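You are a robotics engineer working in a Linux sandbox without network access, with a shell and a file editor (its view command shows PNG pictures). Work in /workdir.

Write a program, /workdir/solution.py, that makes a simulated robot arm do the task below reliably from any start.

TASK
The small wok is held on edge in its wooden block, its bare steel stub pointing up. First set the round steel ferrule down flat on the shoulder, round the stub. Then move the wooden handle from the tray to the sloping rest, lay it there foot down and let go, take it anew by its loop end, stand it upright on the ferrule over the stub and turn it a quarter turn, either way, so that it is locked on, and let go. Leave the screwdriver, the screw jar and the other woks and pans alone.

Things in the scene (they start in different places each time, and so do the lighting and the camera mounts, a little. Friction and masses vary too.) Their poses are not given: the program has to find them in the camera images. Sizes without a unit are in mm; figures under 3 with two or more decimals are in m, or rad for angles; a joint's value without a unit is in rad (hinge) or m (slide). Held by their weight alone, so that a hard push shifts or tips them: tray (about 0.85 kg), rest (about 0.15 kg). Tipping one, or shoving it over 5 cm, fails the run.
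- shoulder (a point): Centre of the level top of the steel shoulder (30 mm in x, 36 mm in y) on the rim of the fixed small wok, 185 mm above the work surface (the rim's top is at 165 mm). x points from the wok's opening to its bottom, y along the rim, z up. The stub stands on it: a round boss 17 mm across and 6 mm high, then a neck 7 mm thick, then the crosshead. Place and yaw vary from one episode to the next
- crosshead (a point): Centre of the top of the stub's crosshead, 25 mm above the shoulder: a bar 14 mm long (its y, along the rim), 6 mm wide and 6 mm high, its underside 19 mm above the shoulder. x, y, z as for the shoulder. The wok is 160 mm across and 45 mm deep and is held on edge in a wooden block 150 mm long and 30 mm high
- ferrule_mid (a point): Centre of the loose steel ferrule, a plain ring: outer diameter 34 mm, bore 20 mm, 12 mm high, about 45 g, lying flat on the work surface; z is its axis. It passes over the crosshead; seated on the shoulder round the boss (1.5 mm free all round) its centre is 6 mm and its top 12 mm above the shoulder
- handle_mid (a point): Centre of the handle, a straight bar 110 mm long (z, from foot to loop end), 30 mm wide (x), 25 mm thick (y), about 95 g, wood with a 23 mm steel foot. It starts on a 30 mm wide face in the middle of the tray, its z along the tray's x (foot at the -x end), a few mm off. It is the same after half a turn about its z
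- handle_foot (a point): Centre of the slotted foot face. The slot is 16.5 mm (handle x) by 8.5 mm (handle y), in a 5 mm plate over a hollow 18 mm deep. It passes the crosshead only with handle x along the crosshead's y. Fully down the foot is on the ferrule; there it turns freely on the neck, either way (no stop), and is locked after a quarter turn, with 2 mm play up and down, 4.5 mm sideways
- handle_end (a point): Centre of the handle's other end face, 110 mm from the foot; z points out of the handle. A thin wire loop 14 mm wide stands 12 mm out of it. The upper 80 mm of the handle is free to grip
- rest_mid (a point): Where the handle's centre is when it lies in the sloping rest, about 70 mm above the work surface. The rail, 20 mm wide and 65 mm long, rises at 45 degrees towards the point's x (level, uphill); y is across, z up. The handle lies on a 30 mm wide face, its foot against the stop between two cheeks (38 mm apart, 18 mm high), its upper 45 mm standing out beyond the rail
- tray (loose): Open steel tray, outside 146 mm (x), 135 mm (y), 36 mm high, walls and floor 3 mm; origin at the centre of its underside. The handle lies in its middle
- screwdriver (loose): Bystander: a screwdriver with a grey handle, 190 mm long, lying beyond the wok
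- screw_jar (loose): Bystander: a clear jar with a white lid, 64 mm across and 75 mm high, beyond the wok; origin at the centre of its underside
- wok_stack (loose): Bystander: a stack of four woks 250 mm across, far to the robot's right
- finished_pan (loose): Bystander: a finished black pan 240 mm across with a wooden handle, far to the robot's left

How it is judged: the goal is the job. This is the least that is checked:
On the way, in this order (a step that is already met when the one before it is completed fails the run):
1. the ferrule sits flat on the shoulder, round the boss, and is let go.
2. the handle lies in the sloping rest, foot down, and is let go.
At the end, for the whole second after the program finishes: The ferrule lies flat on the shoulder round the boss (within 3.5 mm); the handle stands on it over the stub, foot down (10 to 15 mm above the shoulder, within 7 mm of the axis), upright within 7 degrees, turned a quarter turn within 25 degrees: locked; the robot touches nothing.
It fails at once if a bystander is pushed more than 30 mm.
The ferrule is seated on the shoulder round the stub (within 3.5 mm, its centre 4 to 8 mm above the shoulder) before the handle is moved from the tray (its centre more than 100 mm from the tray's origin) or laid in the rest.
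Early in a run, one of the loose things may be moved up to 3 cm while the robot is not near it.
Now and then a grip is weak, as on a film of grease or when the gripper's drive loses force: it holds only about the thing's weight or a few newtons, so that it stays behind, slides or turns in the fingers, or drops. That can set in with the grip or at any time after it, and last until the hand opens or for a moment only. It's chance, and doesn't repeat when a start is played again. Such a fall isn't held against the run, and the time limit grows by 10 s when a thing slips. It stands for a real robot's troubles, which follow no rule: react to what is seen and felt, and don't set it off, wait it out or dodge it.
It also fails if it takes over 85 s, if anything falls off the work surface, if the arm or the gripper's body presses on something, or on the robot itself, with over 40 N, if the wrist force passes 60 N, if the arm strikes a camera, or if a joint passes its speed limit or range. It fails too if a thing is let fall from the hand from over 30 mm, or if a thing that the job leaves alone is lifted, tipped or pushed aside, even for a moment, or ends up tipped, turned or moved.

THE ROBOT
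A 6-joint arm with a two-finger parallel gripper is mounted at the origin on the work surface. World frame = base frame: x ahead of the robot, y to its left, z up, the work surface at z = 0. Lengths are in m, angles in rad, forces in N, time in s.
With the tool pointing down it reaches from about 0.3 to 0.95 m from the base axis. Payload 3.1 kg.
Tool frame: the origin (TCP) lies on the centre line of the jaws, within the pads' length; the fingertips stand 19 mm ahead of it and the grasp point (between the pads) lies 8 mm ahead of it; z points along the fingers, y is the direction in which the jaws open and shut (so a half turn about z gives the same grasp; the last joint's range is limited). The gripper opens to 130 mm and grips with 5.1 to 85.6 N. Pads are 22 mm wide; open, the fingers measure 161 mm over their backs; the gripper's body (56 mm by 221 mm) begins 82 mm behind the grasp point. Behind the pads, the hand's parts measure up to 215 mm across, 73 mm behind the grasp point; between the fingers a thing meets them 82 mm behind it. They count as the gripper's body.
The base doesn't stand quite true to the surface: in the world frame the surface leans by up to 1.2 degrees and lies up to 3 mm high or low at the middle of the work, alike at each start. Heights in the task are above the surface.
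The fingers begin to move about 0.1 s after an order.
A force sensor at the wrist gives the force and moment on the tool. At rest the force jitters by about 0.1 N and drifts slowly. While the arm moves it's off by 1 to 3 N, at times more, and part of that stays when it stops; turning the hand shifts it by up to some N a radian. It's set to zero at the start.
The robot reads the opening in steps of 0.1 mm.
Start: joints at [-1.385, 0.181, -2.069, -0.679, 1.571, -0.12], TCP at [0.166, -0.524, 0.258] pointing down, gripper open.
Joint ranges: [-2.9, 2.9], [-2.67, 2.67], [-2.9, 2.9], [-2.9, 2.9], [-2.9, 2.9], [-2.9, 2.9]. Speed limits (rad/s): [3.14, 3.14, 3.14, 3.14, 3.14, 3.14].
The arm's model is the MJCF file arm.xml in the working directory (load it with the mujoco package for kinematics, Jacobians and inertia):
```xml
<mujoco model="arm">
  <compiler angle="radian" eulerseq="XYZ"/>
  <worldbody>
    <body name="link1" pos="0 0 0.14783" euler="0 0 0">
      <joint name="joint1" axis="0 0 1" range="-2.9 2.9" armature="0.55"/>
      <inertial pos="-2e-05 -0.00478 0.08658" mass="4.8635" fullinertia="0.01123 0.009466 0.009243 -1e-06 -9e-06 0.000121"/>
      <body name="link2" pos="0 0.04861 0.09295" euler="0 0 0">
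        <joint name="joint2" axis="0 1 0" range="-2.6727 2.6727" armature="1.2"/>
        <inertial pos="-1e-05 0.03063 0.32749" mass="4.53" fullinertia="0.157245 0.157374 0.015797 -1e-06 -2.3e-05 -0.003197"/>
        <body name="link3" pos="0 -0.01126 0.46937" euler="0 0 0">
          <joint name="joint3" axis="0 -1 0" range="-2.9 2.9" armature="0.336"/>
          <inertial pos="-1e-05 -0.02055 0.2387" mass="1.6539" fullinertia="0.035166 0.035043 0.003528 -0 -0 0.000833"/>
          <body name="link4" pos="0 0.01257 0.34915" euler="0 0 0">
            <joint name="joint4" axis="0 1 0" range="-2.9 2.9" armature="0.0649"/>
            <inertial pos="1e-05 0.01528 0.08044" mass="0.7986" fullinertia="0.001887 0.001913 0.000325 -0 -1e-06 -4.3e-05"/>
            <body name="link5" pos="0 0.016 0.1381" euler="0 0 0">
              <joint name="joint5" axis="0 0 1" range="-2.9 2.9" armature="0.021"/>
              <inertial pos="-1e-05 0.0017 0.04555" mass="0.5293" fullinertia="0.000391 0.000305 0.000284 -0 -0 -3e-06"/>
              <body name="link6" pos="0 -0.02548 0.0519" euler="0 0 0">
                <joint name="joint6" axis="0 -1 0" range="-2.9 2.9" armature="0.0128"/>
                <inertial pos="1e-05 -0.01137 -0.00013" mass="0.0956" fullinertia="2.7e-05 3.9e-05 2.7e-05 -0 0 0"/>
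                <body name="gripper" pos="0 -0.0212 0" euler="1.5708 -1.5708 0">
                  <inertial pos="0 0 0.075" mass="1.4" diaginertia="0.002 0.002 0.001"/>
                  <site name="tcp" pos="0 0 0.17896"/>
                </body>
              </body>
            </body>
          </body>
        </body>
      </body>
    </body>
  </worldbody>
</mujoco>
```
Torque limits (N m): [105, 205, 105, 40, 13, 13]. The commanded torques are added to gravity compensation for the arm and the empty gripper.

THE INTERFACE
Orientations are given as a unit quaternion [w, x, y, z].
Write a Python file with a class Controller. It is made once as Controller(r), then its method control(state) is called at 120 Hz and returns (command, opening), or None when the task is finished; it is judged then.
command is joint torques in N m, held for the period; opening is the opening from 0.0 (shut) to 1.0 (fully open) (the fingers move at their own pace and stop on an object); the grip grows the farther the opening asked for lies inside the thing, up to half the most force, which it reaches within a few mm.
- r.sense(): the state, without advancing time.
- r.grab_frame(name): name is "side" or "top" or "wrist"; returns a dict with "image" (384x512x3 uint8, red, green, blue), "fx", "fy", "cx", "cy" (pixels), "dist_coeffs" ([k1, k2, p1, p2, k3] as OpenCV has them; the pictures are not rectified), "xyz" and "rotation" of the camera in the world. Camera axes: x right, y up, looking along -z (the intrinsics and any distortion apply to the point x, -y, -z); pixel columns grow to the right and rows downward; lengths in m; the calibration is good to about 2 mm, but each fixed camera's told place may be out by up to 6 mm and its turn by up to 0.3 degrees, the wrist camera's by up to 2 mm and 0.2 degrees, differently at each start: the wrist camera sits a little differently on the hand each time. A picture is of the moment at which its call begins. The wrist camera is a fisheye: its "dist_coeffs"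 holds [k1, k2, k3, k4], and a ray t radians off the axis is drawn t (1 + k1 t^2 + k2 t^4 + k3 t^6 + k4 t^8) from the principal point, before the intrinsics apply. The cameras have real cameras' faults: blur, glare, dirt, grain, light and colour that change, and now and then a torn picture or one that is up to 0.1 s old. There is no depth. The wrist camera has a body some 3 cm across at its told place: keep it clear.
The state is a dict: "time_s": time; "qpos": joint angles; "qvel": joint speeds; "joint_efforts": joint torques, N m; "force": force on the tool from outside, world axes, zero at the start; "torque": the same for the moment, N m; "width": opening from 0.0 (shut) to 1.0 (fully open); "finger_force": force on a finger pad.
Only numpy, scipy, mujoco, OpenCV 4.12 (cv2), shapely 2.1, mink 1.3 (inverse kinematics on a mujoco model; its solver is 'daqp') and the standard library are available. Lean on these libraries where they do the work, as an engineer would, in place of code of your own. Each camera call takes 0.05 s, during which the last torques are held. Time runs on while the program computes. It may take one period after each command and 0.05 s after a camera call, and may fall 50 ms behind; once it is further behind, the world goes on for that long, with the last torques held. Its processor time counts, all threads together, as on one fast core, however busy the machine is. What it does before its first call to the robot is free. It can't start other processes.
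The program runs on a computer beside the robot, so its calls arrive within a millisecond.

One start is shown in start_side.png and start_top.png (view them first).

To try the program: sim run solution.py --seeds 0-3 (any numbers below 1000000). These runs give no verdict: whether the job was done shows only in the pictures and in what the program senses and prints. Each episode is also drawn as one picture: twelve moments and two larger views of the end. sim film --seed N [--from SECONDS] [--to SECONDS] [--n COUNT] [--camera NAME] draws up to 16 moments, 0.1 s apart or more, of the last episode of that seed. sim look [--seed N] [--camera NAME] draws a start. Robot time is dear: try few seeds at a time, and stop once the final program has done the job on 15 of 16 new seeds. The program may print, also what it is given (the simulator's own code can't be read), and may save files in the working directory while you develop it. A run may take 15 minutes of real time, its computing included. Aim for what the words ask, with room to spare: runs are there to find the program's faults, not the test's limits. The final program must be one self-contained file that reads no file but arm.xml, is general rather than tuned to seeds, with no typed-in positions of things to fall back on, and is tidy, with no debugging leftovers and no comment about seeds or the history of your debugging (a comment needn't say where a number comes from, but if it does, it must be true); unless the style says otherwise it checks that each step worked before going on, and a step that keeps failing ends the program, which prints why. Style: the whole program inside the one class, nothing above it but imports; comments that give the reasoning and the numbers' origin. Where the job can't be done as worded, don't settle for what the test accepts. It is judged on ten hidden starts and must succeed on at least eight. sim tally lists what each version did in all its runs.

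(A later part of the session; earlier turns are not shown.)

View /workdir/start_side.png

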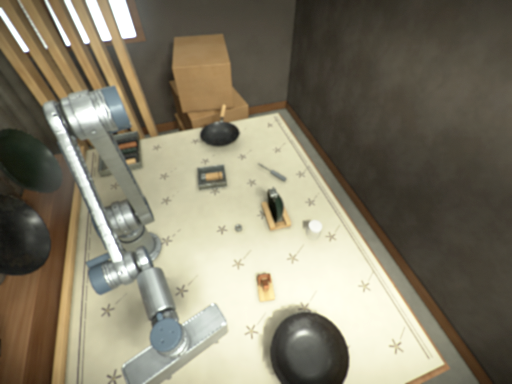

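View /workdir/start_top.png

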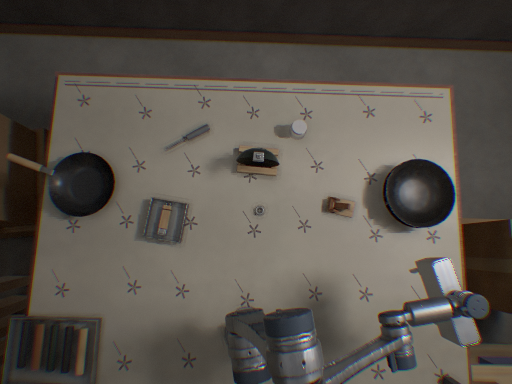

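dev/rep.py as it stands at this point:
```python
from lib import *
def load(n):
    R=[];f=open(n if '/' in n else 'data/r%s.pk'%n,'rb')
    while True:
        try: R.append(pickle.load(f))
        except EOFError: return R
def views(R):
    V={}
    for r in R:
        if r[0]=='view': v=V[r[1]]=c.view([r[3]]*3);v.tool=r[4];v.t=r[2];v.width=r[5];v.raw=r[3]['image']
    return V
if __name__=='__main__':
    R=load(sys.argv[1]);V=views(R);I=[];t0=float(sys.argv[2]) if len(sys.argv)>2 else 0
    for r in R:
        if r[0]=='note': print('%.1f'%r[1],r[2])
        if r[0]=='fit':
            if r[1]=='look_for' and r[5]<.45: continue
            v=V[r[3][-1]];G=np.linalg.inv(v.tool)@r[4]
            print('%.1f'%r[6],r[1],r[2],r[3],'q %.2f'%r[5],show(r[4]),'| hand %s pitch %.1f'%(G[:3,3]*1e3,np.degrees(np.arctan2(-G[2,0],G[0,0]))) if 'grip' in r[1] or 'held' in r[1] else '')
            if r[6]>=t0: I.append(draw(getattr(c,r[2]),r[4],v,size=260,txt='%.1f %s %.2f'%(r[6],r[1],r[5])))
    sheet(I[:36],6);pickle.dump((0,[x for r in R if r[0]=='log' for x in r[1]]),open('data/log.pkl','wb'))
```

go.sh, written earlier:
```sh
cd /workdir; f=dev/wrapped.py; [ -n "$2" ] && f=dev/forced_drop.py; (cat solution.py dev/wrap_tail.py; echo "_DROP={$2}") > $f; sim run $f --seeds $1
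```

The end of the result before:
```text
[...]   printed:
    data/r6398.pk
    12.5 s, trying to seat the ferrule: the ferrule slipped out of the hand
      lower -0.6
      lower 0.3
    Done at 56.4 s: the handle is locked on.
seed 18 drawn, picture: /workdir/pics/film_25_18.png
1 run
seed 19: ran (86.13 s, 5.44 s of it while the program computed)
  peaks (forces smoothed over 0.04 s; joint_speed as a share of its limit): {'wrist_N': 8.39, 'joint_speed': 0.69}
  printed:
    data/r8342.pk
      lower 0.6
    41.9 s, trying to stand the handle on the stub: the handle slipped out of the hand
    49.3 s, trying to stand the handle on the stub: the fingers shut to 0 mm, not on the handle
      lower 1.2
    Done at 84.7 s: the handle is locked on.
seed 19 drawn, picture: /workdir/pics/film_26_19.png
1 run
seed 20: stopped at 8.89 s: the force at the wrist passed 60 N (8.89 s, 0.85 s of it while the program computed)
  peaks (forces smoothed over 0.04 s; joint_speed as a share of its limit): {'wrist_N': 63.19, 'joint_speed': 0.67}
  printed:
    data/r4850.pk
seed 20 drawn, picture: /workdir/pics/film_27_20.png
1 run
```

```bash
cd /workdir; python dev/rep.py 8342 41 | sed -n '/^4[0-9]/,/^6[3-9]/p' |cut -c1-160; cp m.png p.png; python dev/rep.py 4850|cut -c1-160; sim film --seed 20 --from 6 --to 8.9 --n 8 --camera wrist
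```

View /workdir/m.png

View /workdir/p.png

```text
44.3 see_in_rest flat_handle [20] q 0.47 [ 365.3 -256.8   71.8] [  -1.2  -45.2 -114.9] 
44.3 see_in_rest flat_handle [20, 21] q 0.36 [ 365.2 -257.    72.1] [  -1.5  -45.1 -115. ] 
44.3 see_in_rest flat_handle [20, 21] q 0.46 [ 355.2 -257.6   69.2] [   3.   -52.6 -123.3] 
46.4 pick_handle flat_handle [22] q 0.33 [ 355.5 -254.9   79.7] [   6.3  -52.3 -127.5] 
46.4 pick_handle flat_handle [22] q 0.42 [ 358.9 -245.4   77.8] [  -0.5  -30.2 -117.8] 
47.9 creep approach False went 12.1 at [ 363.9 -236.    86.5]
52.8 look_for flat_handle [24] q 0.87 [ 421.3 -374.5   12.9] [  0.    0.  124.4] 
52.8 look_for flat_handle [24] q 0.75 [ 418.3 -370.6   10.2] [ -0.   -0.  -55.1] 
52.8 look_for edge_handle [24] q 0.68 [ 420.7 -373.1   14.6] [ -0.   -0.  126.4] 
52.8 look_for edge_handle [24] q 0.60 [ 418.9 -367.7   12.3] [  0.    0.  -54.5] 
52.8 look_for edge_handle [24] q 0.59 [ 419.  -367.7   12.3] [  0.    0.  -54.5] 
52.8 look_for edge_handle [24] q 0.67 [ 420.7 -373.1   14.6] [ -0.   -0.  126.5] 
54.1 look_for flat_handle [25] q 0.88 [ 421.2 -372.6   12.7] [  0.    0.  125.1] 
54.1 look_for flat_handle [25] q 0.50 [ 430.9 -386.8   12.8] [ -0.   -0.  -54.5] 
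54.1 look_for flat_handle [25] q 0.78 [ 417.3 -366.7    6.1] [  0.   -0.  -55.2] 
54.1 look_for flat_handle [25] q 0.88 [ 421.2 -372.6   12.7] [  0.    0.  125.1] 
54.1 look_for flat_handle [25] q 0.47 [ 420.5 -373.4   13.1] [  0.    0.  132.1] 
54.1 look_for edge_handle [25] q 0.82 [ 423.  -371.4   11.2] [ -0.   -0.  125.1] 
54.1 look_for edge_handle [25] q 0.49 [ 432.6 -385.6   11.5] [  0.    0.  -54.4] 
54.1 look_for edge_handle [25] q 0.53 [ 420.  -368.    16.6] [ -0.   -0.  -54.5] 
54.1 look_for edge_handle [25] q 0.82 [ 423.  -371.4   11.2] [ -0.   -0.  125.1] 
54.1 look_for edge_handle [25] q 0.55 [ 423.6 -371.1   12. ] [  0.  -0. 130.] 
55.9 pick_handle flat_handle [25, 26] q 0.90 [ 421.2 -372.6   12.5] [  0.  -0. 125.] 
55.9 pick_handle flat_handle [25, 26] q 0.88 [ 421.2 -372.6   12.5] [  0.4   0.6 124.9] 
57.2 creep approach False went 11.0 at [ 424.  -376.5   25.3]
58.2 check_grip flat_handle [27] q 0.94 [ 419.6 -373.1   57.1] [  0.   -0.7 125.2] | hand [-10.4   1.4   9.9] pitch 154.3
61.9 check_grip flat_handle [28] q 0.86 [ 321.2 -200.3  100.8] [  -0.2  -38.7 -120.8] | hand [-10.1   0.7  10.8] pitch 160.8
61.9 lay_in_rest rest_shape [28] q 0.59 [ 359.4 -258.1   72.1] [   0.2   -0.2 -120.8] 
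64.6 creep lay_in_rest True went 13.7 at [ 365.9 -246.6   76.4]
3.4 measure_stub wok_shape [1] q 0.81 [598.5  27.4 185. ] [ 0.  -0.   2.5] 
6.1 measure_stub wok_shape [1, 2, 3, 4] q 0.81 [598.6  27.4 184.9] [ 0.  -0.2  1.3] 
7.5 look_for ring [5] q 0.70 [ 432.7 -109.6    5.2] [-0.  0. -0.] 
8.4 pick_ferrule ring [5, 6] q 0.53 [ 426.9 -110.9  -11. ] [0.  0.  1.3] 
picture: /workdir/pics/part_0_20.png
```

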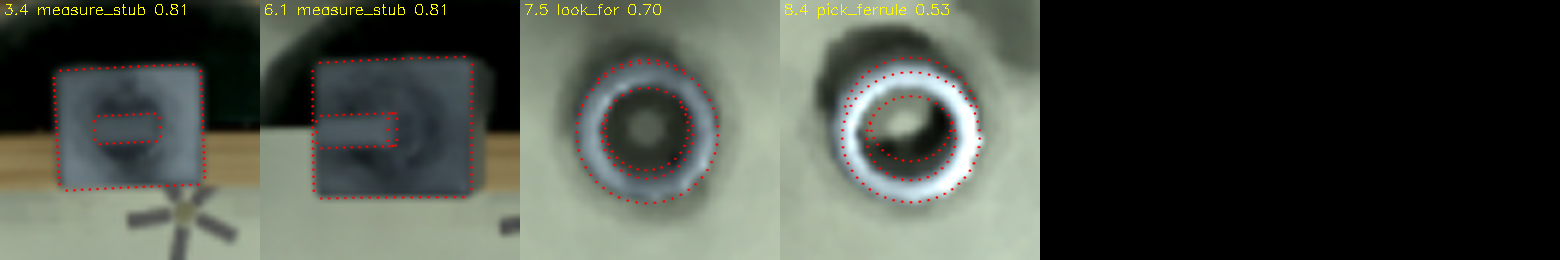

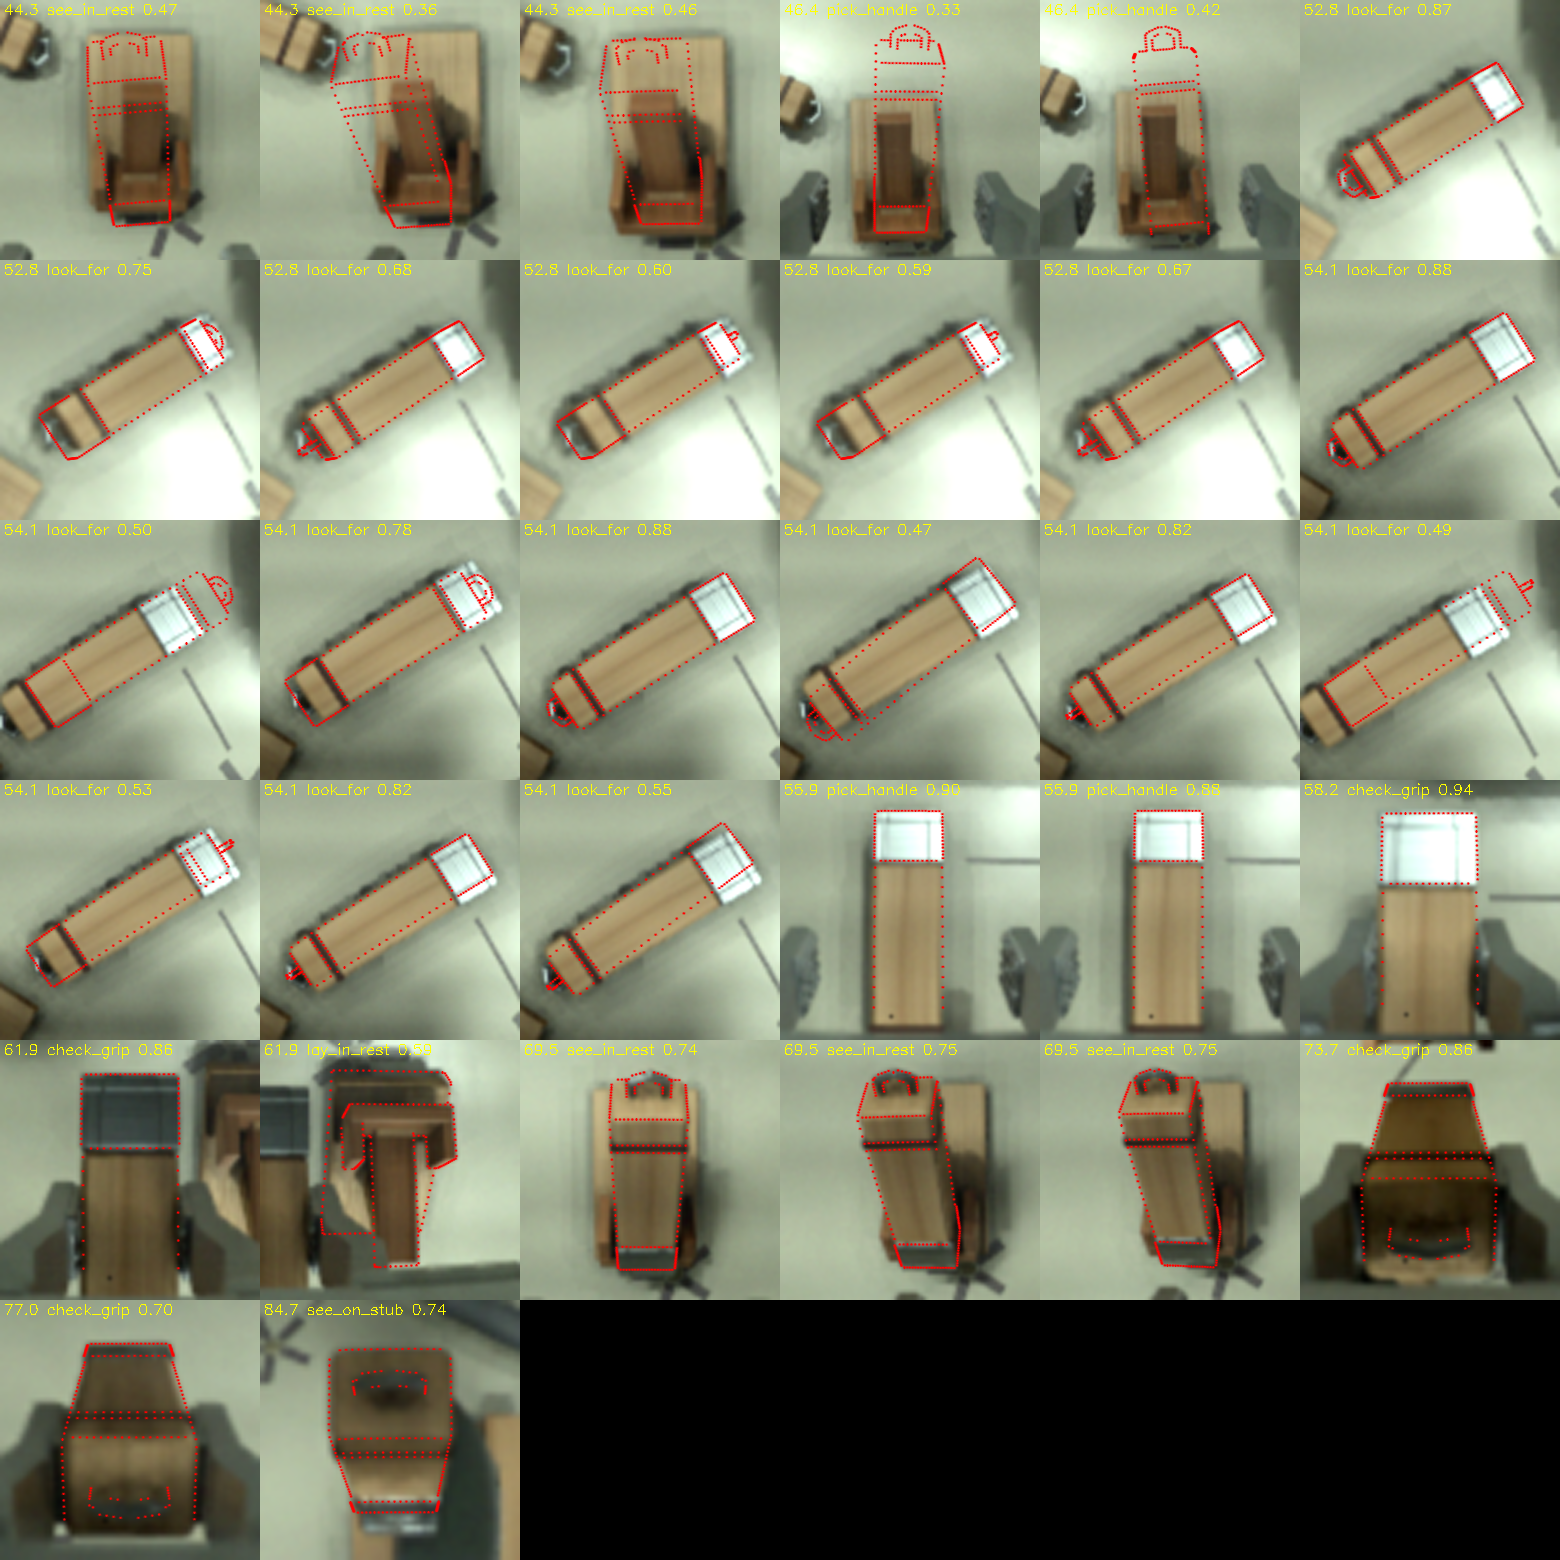

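```bash
cd /workdir && cat -n solution.py | sed -n 1,420p
```

```bash
cd /workdir && cat -n solution.py | sed -n 420,760p
```

```bash
cd /workdir && cat -n solution.py | sed -n '760,$p'; cat dev/wrapped.py dev/go.sh dev/rep.py dev/ed.py; sim tally
```

```text
     1	import itertools
     2	from types import SimpleNamespace
     3	
     4	import cv2
     5	import mujoco
     6	import numpy as np
     7	from scipy.interpolate import CubicSpline
     8	from scipy.spatial.transform import Rotation
     9	
    10	
    11	class Controller:
    12	    """Seats the ferrule, lays the handle in the rest, takes it anew and locks it on the stub.
    13	
    14	    The top camera tells roughly where things are; their outlines are then fitted in wrist
    15	    pictures. A held thing and its goal are measured by the same camera at the same heading, so
    16	    the error of the camera's mount cancels. Heights are finally found by touch.
    17	
    18	    The job is a generator that yields once per control period. A thing's pose is a 4x4 matrix.
    19	    A stance of the hand is [x, y, z, yaw, pitch]: yaw is the heading of the camera's side of
    20	    the hand, and a positive pitch swings the fingers from straight down towards that side.
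    21	    """
    22	
    23	    DT = 1 / 120
    24	    TIP = 0.019  # fingertips ahead of the TCP
    25	    PAD = 0.008  # grasp point ahead of the TCP
    26	    STROKE = 0.130
    27	    GAP = 0.065  # opening on approach: 15 mm free on each side of the widest part
    28	    EYE = 0.069  # the wrist camera's distance from the tool axis, from its told pose
    29	    BLIND_ROW = 234  # the gripper's body hides the wrist picture below this row
    30	    SLOPE = np.pi / 4  # of the rest's rail
    31	    TRIES = 5
    32	    FIRM = 36.0  # N on a pad; a sound grip reads 42 to 43
    33	
    34	    # Joint friction, fitted to logged moves: N m, N m per N m of gravity load, N m s/rad.
    35	    DRY = np.array([1.9, 3.6, 2.5, 1.1, 0.3, 0.29])
    36	    DRY_PER_LOAD = np.array([0, 0.075, 0.075, 0, 0, 0])
    37	    VISCOUS = np.array([1.9, 1.5, 0.7, 0.8, 0.5, 0.6])
    38	
    39	    # Servo gains per unit of rotor inertia, tuned on a model of the arm with backlash.
    40	    # Gravity does not take up the play of joints 1 and 5, so they are damped more.
    41	    ROTOR_DAMPING = np.array([150, 115, 115, 115, 140, 115])
    42	    LINK_DAMPING = np.array([120, 60, 60, 60, 90, 60])
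    43	    INTEGRAL_GAIN = np.array([18000, 28000, 28000, 28000, 20000, 28000])
    44	
    45	    # Rough looks of the materials against the cloth: (log brightness, redness).
    46	    CLOTH, WOOD, DARK_WOOD = (0, 0), (-0.2, 0.8), (-1.0, 0.8)
    47	    BLACK, STEEL, SHEEN = (-1.5, 0), (-0.6, -0.2), (-0.3, -0.2)
    48	
    49	    class Setback(Exception):
    50	        """A step did not work but may be tried again."""
    51	
    52	    class GiveUp(Exception):
    53	        """The job cannot go on."""
    54	
    55	    def __init__(self, r):
    56	        cv2.setNumThreads(1)
    57	        self.robot = r
    58	        self.model = mujoco.MjModel.from_xml_path("arm.xml")
    59	        self.data = mujoco.MjData(self.model)
    60	        self.build_shapes()
    61	        self.job = None
    62	        self.opening = self.GAP / self.STROKE
    63	        self.v_ref, self.a_ref, self.integral = np.zeros((3, 6))
    64	        self.coasting = False
    65	        self.forces = []
    66	        self.held = None  # the thing in the hand: its name, shape, width and grip
    67	        self.runners_up = {}  # by name: other places where the top camera may have seen a thing
    68	        self.lost_at = None  # where a thing that left the hand is likely to have landed
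    69	
    70	    def control(self, state):
    71	        self.state = state
    72	        self.forces = self.forces[-11:] + [np.array(state["force"])]
    73	        if self.job is None:
    74	            self.q_ref = np.array(state["qpos"])
    75	            self.previous = (state["time_s"] - self.DT, self.q_ref.copy())
    76	            self.stance = self.stance_of(self.tool())
    77	            self.job = self.run()
    78	        if self.holding():
    79	            # A fall from the carrying height takes about 0.2 s, at the hand's speed.
    80	            self.held.landing = self.tool(self.q_ref + 0.2 * self.v_ref)[:2, 3]
    81	        try:
    82	            next(self.job)
    83	        except StopIteration:
    84	            return None
    85	        except self.GiveUp as reason:
    86	            print(f"Giving up: {reason}")
    87	            return None
    88	        return self.torques(self.robot.sense()), self.opening
    89	
    90	    # ------------------------------------------------------------------ the job
    91	
    92	    def run(self):
    93	        yield from self.attempt("find the parts", self.survey)
    94	        yield from self.attempt("measure the stub", self.measure_stub)
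    95	        yield from self.attempt("seat the ferrule", self.seat_ferrule)
    96	        yield from self.attempt("stand the handle on the stub", self.mount_handle)
    97	        yield from self.attempt("lock the handle", self.lock_handle)
    98	        print(f"Done at {self.state['time_s']:.1f} s: the handle is locked on.")
    99	
   100	    def attempt(self, aim, step):
   101	        for _ in range(self.TRIES):
   102	            try:
   103	                return (yield from step())
   104	            except self.Setback as reason:
   105	                print(f"{self.state['time_s']:.1f} s, trying to {aim}: {reason}")
   106	        raise self.GiveUp(f"could not {aim} in {self.TRIES} tries")
   107	
   108	    def survey(self):
   109	        """Rough poses from the top camera, searched over the arm's reach ahead of it."""
   110	        view = yield from self.look("top")
   111	        found = []
   112	        for name, shape in (("wok", self.wok_shape), ("rest", self.rest_shape),
   113	                            ("handle", self.tray_shape), ("ferrule", self.ring)):
   114	            (likeness, pose), *others = self.spot(shape, view, (0.55, 0.0), (0.3, 0.5), [(p, 0.09) for p in found], 6)
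   115	            if likeness < 0.3:
   116	                raise self.Setback(f"the {name} is not to be seen from above")
   117	            found.append(pose)
   118	            self.runners_up[name] = [other[:2, 3] for nearly, other in others if nearly > likeness - 0.1
   119	                                     and np.linalg.norm(other[:2, 3] - pose[:2, 3]) > 0.07]
   120	        self.stub, self.rest, self.tray, self.ferrule = found
   121	        self.handle, self.handle_shape = self.tray, self.flat_handle
   122	        self.handle_place, self.rest_measured = "tray", False
   123	
   124	    def measure_stub(self):
   125	        yield from self.travel(self.over(self.stub, self.heading(self.stub), 0.06, ahead=-self.EYE))
   126	        views = [(yield from self.look())]
   127	        stub, quality, _ = self.match(self.wok_shape, self.stub, views[0], 0.032, range(-18, 19, 6), height=0.001)
   128	        if quality < 0.45:
   129	            raise self.Setback("the shoulder is not where the top camera put it")
   130	        # Closer looks from either side and from straight above. The fingers pass in front of
   131	        # the wok's opening; the gripper's body stays 60 mm above the stub.
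   132	        yaw = self.heading(stub)
   133	        for left in (0.05, 0.0, -0.05):
   134	            yield from self.move(self.over(stub, yaw, 0.012, ahead=-self.EYE, left=left))
   135	            views.append((yield from self.look()))
   136	        starts = [stub @ self.frame([0, 0, up], np.eye(3)) for up in np.arange(-0.009, 0.01, 0.003)]
   137	        stub, quality, _ = self.best_fit(self.wok_shape, starts, views, self.on_surface())
   138	        if quality < 0.45:
   139	            raise self.Setback("the shoulder's outline does not fit the pictures")
   140	        self.stub = stub
   141	
   142	    def on_shoulder(self):
   143	        return self.frame(self.stub[:3, 3] + [0, 0, 0.006], self.turn("z", self.heading(self.stub)))
   144	
   145	    def round_stub(self, pose):
   146	        return np.linalg.norm(pose[:2, 3] - self.stub[:2, 3]) < 0.008 and pose[2, 3] > self.stub[2, 3]
   147	
   148	    def seat_ferrule(self):
   149	        if self.lost_at is not None and np.linalg.norm(self.lost_at - self.stub[:2, 3]) < 0.04:
   150	            yield from self.see_ferrule_on_stub()
   151	        yield from self.pick_ferrule()
   152	        # A miss stops the ring at least 6 mm high, on the boss.
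   153	        yield from self.insert(self.on_shoulder(), catch=0.025, tolerance=0.003)
   154	        yield from self.release()
   155	        # Touch has told the height better than the camera can; the look is for gross faults.
   156	        yield from self.see_ferrule_on_stub()
   157	        off = self.ferrule[:3, 3] - self.on_shoulder()[:3, 3]
   158	        if np.hypot(*off[:2]) > 0.003 or abs(off[2]) > 0.008:
   159	            raise self.Setback("the ferrule is not seen flat on the shoulder")
   160	
   161	    def see_ferrule_on_stub(self):
   162	        """Looks for the ring round the stub, from two places so as to get its height as well."""
   163	        seat, views = self.on_shoulder(), []
   164	        yaw = self.heading(seat)
   165	        yield from self.move(np.r_[self.stance[:2], max(self.stance[2], seat[2, 3] + 0.05), self.stance[3:]])
   166	        for ahead in (0.0, -self.EYE):
   167	            yield from self.move(self.over(seat, yaw, 0.05, ahead=ahead))
   168	            views.append((yield from self.look()))
   169	        start, _, _ = self.match(self.ring, seat, views[1], 0.006, [0])
   170	        starts = [self.frame([*start[:2, 3], seat[2, 3] + up], seat[:3, :3]) for up in (0, 0.006, 0.012, 0.025)]
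   171	        pose, quality, _ = self.best_fit(self.ring, starts, views, self.on_surface(0.002, 0.03, 1e-4))
   172	        if quality > 0.5:
   173	            self.ferrule, self.lost_at = pose, None
   174	        else:
   175	            self.ferrule, self.lost_at = self.frame([*seat[:2, 3], 0], np.eye(3)), seat[:2, 3]
   176	
   177	    def pick_ferrule(self):
   178	        if self.round_stub(self.ferrule):  # caught on the stub: take it off again
   179	            pose = self.frame(self.ferrule[:3, 3], self.on_shoulder()[:3, :3])
   180	            stance = self.over(pose, self.heading(pose), self.TIP - 0.004)
   181	            yield from self.move(stance + [0, 0, 0.04, 0, 0], stance)
   182	            yield from self.grasp("ferrule", [self.ring], pose, lift=0.035)
   183	            return
   184	        yaw = self.heading(self.stub)
   185	        shape, pose, view = yield from self.find("ferrule", [self.ring, self.ring_on_rim], self.ferrule, yaw)
   186	        self.ferrule = pose
   187	        if shape is self.ring_on_rim:
   188	            yield from self.topple(pose)
   189	            raise self.Setback("the ferrule stood on its rim and has been tipped over")
   190	
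   191	        # Beside the wok the hand has to turn or lean away; a leaning pad's corner hangs lower.
   192	        def stance_for(turned, pitch, up):
   193	            stance = self.over(pose, yaw + turned, up - 0.006, ahead=0.004 * np.sin(2 * pitch))
   194	            stance[4] = pitch
   195	            stance[:3] += [0, 0, 0.011 * np.sin(pitch)] - self.TIP * self.hand(stance)[:3, 2]
   196	            return stance
   197	
   198	        ways = [(turned, pitch) for turned in np.radians([0, 30, -30, 60, -60, 90, -90]) for pitch in (0, 0.3, 0.5)]
   199	        way = self.choose(ways, lambda way: [stance_for(*way, up) for up in (0, 0.035)], "ferrule")
   200	        yield from self.travel(stance_for(*way, 0.035))
   201	        pose[:3, :3] = self.turn("z", yaw + way[0])
   202	        views = [view, (yield from self.look())]
   203	        self.ferrule = pose = self.fit(self.ring, pose, views, self.on_surface(yaw=1e-4), (5, 3, 2, 1.5))[0]
   204	        # The ring is only 12 mm high: feel for the surface, then keep the tips 1.5 mm off it,
   205	        # so that they will also clear the shoulder.
   206	        yield from self.move(stance_for(*way, 0.009))
   207	        if not (yield from self.creep(0.016)):
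   208	            yield from self.move(self.lifted(0.04))
   209	            raise self.Setback("no surface was felt beside the ferrule")
   210	        # The camera's and the touch's heights are about equally good.
   211	        pose[2, 3] += (self.stance[2] - stance_for(*way, 0)[2]) / 2
   212	        yield from self.move(self.lifted(0.0015))
   213	        yield from self.grasp("ferrule", [self.ring], pose, lift=0.025)
   214	
   215	    def topple(self, pose):
   216	        """Tips a ring that stands on its rim, with a push near its top along its axis."""
   217	        def push(yaw):
   218	            return [self.over(pose, yaw, self.TIP + up, ahead=ahead)
   219	                    for ahead, up in ((-0.025, 0.04), (-0.025, 0.011), (0.003, 0.011), (0.003, 0.04))]
   220	
   221	        def pull(yaw):
   222	            return [np.r_[stance[:3], self.facing(yaw + np.pi, stance), 0.5] for stance in push(yaw)]
   223	
   224	        yaw = self.heading(pose)
   225	        path = self.choose([way(yaw + a) for way in (push, pull) for a in (0, np.pi)], list, "ferrule")
   226	        self.opening = 0.0
   227	        yield from self.travel(path[0])
   228	        for stance in path[1:]:
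   229	            yield from self.move(stance, pace=0.5)
   230	        self.opening = self.GAP / self.STROKE
   231	
   232	    def mount_handle(self):
   233	        """Goes on from wherever the handle is."""
   234	        if self.lost_at is not None:
   235	            yield from self.trace_handle()
   236	        if self.handle_place == "stub":
   237	            return
   238	        if self.handle_place != "rest":
   239	            if not self.rest_measured:
   240	                yield from self.measure_rest()
   241	            yield from self.pick_handle()
   242	            yield from self.lay_in_rest()
   243	        yield from self.take_by_loop_end()
   244	        yield from self.insert(self.on_stub(self.slot_yaw()), catch=0.013, tolerance=0.007)
   245	
   246	    def trace_handle(self):
   247	        """A dropped handle may have fallen into the rest or over the stub."""
   248	        self.handle_place = "loose"
   249	        if np.linalg.norm(self.lost_at - self.rest[:2, 3]) < 0.1:
   250	            yield from self.see_in_rest()
   251	        elif np.linalg.norm(self.lost_at - self.stub[:2, 3]) < 0.02:
   252	            if (yield from self.see_on_stub(self.slot_yaw())):
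   253	                self.handle_place, self.lost_at = "stub", None
   254	
   255	    def measure_rest(self):
   256	        lost_at, self.lost_at = self.lost_at, None
   257	        _, pose, view = yield from self.find("rest", [self.rest_shape], self.rest, self.heading(self.rest))
   258	        self.lost_at = lost_at
   259	        yield from self.move(self.over(pose, self.heading(pose), 0.05, ahead=-self.EYE, left=-0.06))
   260	        views = [view, (yield from self.look())]
   261	        pose, quality = self.fit(self.rest_shape, pose, views, self.on_surface(), (4, 3, 2, 1.5))
   262	        if quality < 0.4:
   263	            raise self.Setback("the rest's outline does not fit the pictures")
   264	        self.rest, self.rest_measured = pose, True
   265	
   266	    def pick_handle(self):
   267	        """Takes the lying handle across its middle."""
   268	        untouched = self.handle_place == "tray"
   269	        shape, pose, views = self.handle_shape, self.handle, []
   270	        if self.handle_place != "crooked":
   271	            shapes = [shape, self.edge_handle if shape is self.flat_handle else self.flat_handle]
   272	            shape, pose, view = yield from self.find("handle", shapes, pose, self.heading(self.tray))
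   273	            views.append(view)
   274	        if untouched:
   275	            self.tray = self.frame(pose[:3, 3], pose[:3, :3])
   276	        self.handle, self.handle_place = pose, "loose"
   277	
   278	        # Leaning the hand 25 degrees towards the loop leaves it leaning only 20 the other way at
   279	        # the rest. The pads go 8 mm towards the heavy foot and still clear the rest's cheeks;
   280	        # their lowest corner stays 4 mm above the floor.
   281	        def stance_for(along, lean, flipped, short):
   282	            point = pose @ [along, 0, 0.0185 - shape.thickness / 2, 1]
   283	            pitch = np.arcsin(pose[2, 0]) - np.radians(lean)
   284	            return self.reaching(point[:3], self.heading(pose) + np.pi * flipped, -pitch if flipped else pitch, short)
   285	
   286	        ways = list(itertools.product((-0.008, 0.012, 0.03), (25, 40, 5), (False, True)))
   287	        way = self.choose(ways, lambda way: [stance_for(*way, short) for short in (0, 0.055)], "handle")
   288	        yield from self.travel(stance_for(*way, 0.055))
   289	        views.append((yield from self.look()))
   290	        fit = self.best_fit(shape, [pose], views, self.on_surface(), (4, 3, 2, 1.5))
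   291	        if not untouched:  # it may be propped up on something
   292	            starts = [pose @ self.frame([0, 0, 0.05 * abs(a)], self.turn("y", a)) for a in (-0.4, -0.2, 0.2, 0.4)]
   293	            fit = self.prefer(fit, self.best_fit(shape, starts, views, self.on_surface(0.01, 0.1), (6, 4, 3, 2, 1.5)))
   294	        pose, quality, _ = fit
   295	        if quality < 0.4:
   296	            raise self.Setback("the handle's outline does not fit the pictures")
   297	        self.handle = pose
   298	        yield from self.approach(stance_for(*way, 0.0), "handle")
   299	        yield from self.grasp("handle", [self.flat_handle, self.edge_handle], pose, lift=0.045)
   300	
   301	    def in_rest(self, along=0.0):
   302	        """The handle's pose when it lies in the rest, or that far up the rail."""
   303	        off_rail = self.handle_shape.thickness / 2 - 0.0125
   304	        slope = self.turn("y", -self.SLOPE)
   305	        return self.rest @ self.frame(slope @ [along, 0, off_rail], slope)
   306	
   307	    def lay_in_rest(self):
   308	        # From beside the rest, one picture shows both the grip and whether the rest has moved.
   309	        beside = self.rest[:3, :3] @ [-0.03, -0.07, 0.0]
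   310	        yield from self.travel(self.carrying(self.in_rest(), 0.03) + [*beside, 0, 0])
   311	        first_grip = self.held.grip
   312	        slipped, view = yield from self.check_grip()
   313	        rest, quality, _ = self.match(self.rest_shape, self.rest, view, 0.036, range(-15, 16, 5), height=1e-4)
   314	        if quality > 0.5 and np.linalg.norm(rest[:2, 3] - self.rest[:2, 3]) > 0.003:
   315	            self.rest = rest
   316	        yield from self.move(self.lifted(0.015), self.carrying(self.in_rest(), 0.045), pace=0.7)
   317	        if slipped:
   318	            slipped, _ = yield from self.check_grip()
   319	        if slipped:  # it swings in the fingers, so the rail will turn it back as it is lowered
   320	            self.held.grip = first_grip
   321	        # Coming straight down, the foot meets the rail and the stop at about the same time.
   322	        start = 0.045 if slipped else 0.012
   323	        yield from self.move(self.carrying(self.in_rest(0.001), start), pace=0.7)
   324	        yield from self.creep(start + 0.005)
   325	        yield from self.release()
   326	        yield from self.move(self.backed(0.05))
   327	        yield from self.see_in_rest()
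   328	        if self.handle_place != "rest":
   329	            raise self.Setback("the handle does not lie in the rest")
   330	
   331	    def see_in_rest(self):
   332	        """Finds out whether the handle lies in the rest, crookedly on it, or elsewhere."""
   333	        yaw, shape, views = self.heading(self.rest), self.handle_shape, []
   334	        for left in (0.0, -0.05):
   335	            yield from self.travel(self.over(self.rest, yaw, 0.09, ahead=-0.04, left=left))
   336	            views.append((yield from self.look()))
   337	        expected = self.in_rest()
   338	        start, _, _ = self.match(shape, expected, views[0], 0.006, [-4, 0, 4], height=0.001)
   339	        lying = self.best_fit(shape, [start], views, [0.001, 0.005, 0.001, 0.02, 0.01, 0.1])
   340	        shifts = self.shifts(self.rest[:3, :3], (-0.03, 0.03, 0.003), (-0.015, 0.015, 0.003), (-0.006, 0.03, 0.006))
   341	        poses = [expected @ self.frame([0, 0, 0], self.turn("y", a) @ self.turn("z", b))
   342	                 for a in np.radians(range(-8, 33, 8)) for b in np.radians([-8, 0, 8])]
   343	        crooked = self.best_fit(shape, self.scan(shape, poses, shifts, views)[:3], views,
   344	                                self.on_surface(0.01, 0.1), (4, 3, 2, 1.5))
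   345	        pose, quality, _ = self.prefer(lying, crooked)
   346	        if quality < 0.45:
   347	            self.handle_place, self.lost_at, self.rest_measured = "loose", self.rest[:2, 3], False
   348	            return
   349	        self.handle, self.lost_at = pose, None
   350	        # The handle may have taken the light rest along a little; only its height and slope count.
   351	        lies = abs(pose[2, 3] - expected[2, 3]) < 0.005 and abs(np.arcsin(pose[2, 0]) - self.SLOPE) < 0.1
   352	        self.handle_place = "rest" if lies else "crooked"
   353	
   354	    def take_by_loop_end(self):
   355	        """Grips along the handle's axis, 28 mm from its end, with the camera underneath."""
   356	        point, yaw = (self.handle @ [0.027, 0, 0, 1])[:3], self.heading(self.handle)
   357	        yield from self.move(self.reaching(point, yaw, -self.SLOPE, 0.07))
   358	        self.handle_place, self.lost_at = "loose", self.rest[:2, 3]
   359	        yield from self.approach(self.reaching(point, yaw, -self.SLOPE, 0.0), "handle")
   360	        yield from self.grasp("handle", [self.handle_shape], self.handle, lift=0.035)
   361	
   362	    def slot_yaw(self):
   363	        """The heading at which the slot passes the crosshead."""
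   364	        return self.heading(self.stub) - (0 if self.handle_shape is self.flat_handle else np.pi / 2)
   365	
   366	    def on_stub(self, yaw):
   367	        """The handle's pose when it stands on the ferrule, with its y to the left of `yaw`."""
   368	        rotation = self.turn("z", yaw) @ self.turn("y", -np.pi / 2)
   369	        return self.frame(self.stub[:3, 3] + [0, 0, 0.012 + 0.055], rotation)
   370	
   371	    def lock_handle(self):
   372	        if self.held is None:
   373	            point, yaw = (self.handle @ [0.027, 0, 0, 1])[:3], self.stance_yaw(self.handle)
   374	            yield from self.move(self.reaching(point, yaw, 0.0, 0.06))
   375	            yield from self.approach(self.reaching(point, yaw, 0.0, 0.0), "handle")
   376	            yield from self.grasp("handle", [self.handle_shape], self.handle, lift=0.0)
   377	        # Of the two locked headings, take the one nearer the middle of the last joint's range.
   378	        start = self.stance
   379	        goal = self.slot_yaw() + np.pi / 2
   380	        goal += np.pi * np.round((np.arctan2(start[1], start[0]) - goal) / np.pi)
   381	        # The plate has 2 mm of play under the crosshead: turn it in the middle of that,
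   382	        # about the foot's centre.
   383	        foot = (self.hand(start) @ self.held.grip @ [-0.055, 0, 0, 1])[:3]
   384	        yield from self.move(self.lifted(0.0008))
   385	        yield from self.follow([[np.r_[foot + self.turn("z", a) @ (self.stance[:3] - foot), start[3] + a, start[4]]
   386	                                 for a in np.linspace(0, goal - start[3], 7)]], 0.7)
   387	        yield from self.creep(0.003)
   388	        yield from self.release()
   389	        yield from self.move(self.backed(0.06))
   390	        if not (yield from self.see_on_stub(goal)):
   391	            raise self.GiveUp("the handle is not seen standing on the ferrule")
   392	        if abs(self.wrap(self.stance_yaw(self.handle) - goal)) > np.radians(12):
   393	            raise self.Setback("the handle has not turned all the way")
   394	
   395	    def see_on_stub(self, yaw):
   396	        """Tells whether the handle stands fully down over the stub, and notes its pose."""
   397	        expected, views = self.on_stub(yaw), []
   398	        yield from self.move(np.r_[self.stance[:2], max(self.stance[2], expected[2, 3] + 0.095), self.stance[3:]])
   399	        for ahead in (0.0, -0.13):
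   400	            yield from self.move(self.over(expected, yaw, 0.095, ahead=ahead))
   401	            views.append((yield from self.look()))
   402	        poses = [self.on_stub(yaw + a) for a in np.radians(range(-42, 43, 6))]
   403	        shifts = self.shifts(np.eye(3), (-0.006, 0.006, 0.0015), (-0.006, 0.006, 0.0015), (0, 0.013, 0.013))
   404	        starts = self.scan(self.handle_shape, poses, shifts, views)[:3]
   405	        self.handle, quality, _ = self.best_fit(self.handle_shape, starts, views, [0.003, 0.003, 0.003, 0.1, 0.01, 0.01])
   406	        return quality > 0.35 and abs(self.handle[2, 3] - expected[2, 3]) < 0.0065
   407	
   408	    # ------------------------------------------------------------------ skills
   409	
   410	    def find(self, name, shapes, guess, yaw):
   411	        """Looks down on a loose thing, where it was last seen or else round where it fell.
   412	
   413	        Unless it fell, it lies as the first shape does. Returns shape, pose and view.
   414	        """
   415	        found = None
   416	        if self.lost_at is None:
   417	            self.lost_at = guess[:2, 3]
   418	            for place in [guess[:2, 3], *self.runners_up.pop(name, [])]:
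   419	                found = found or (yield from self.look_for(shapes[:1], place, yaw, 0.08, 0.07))
   420	        for step in ((0, 0), (-0.15, 0), (0, 0.2), (0, -0.2), (0.2, 0)):
```

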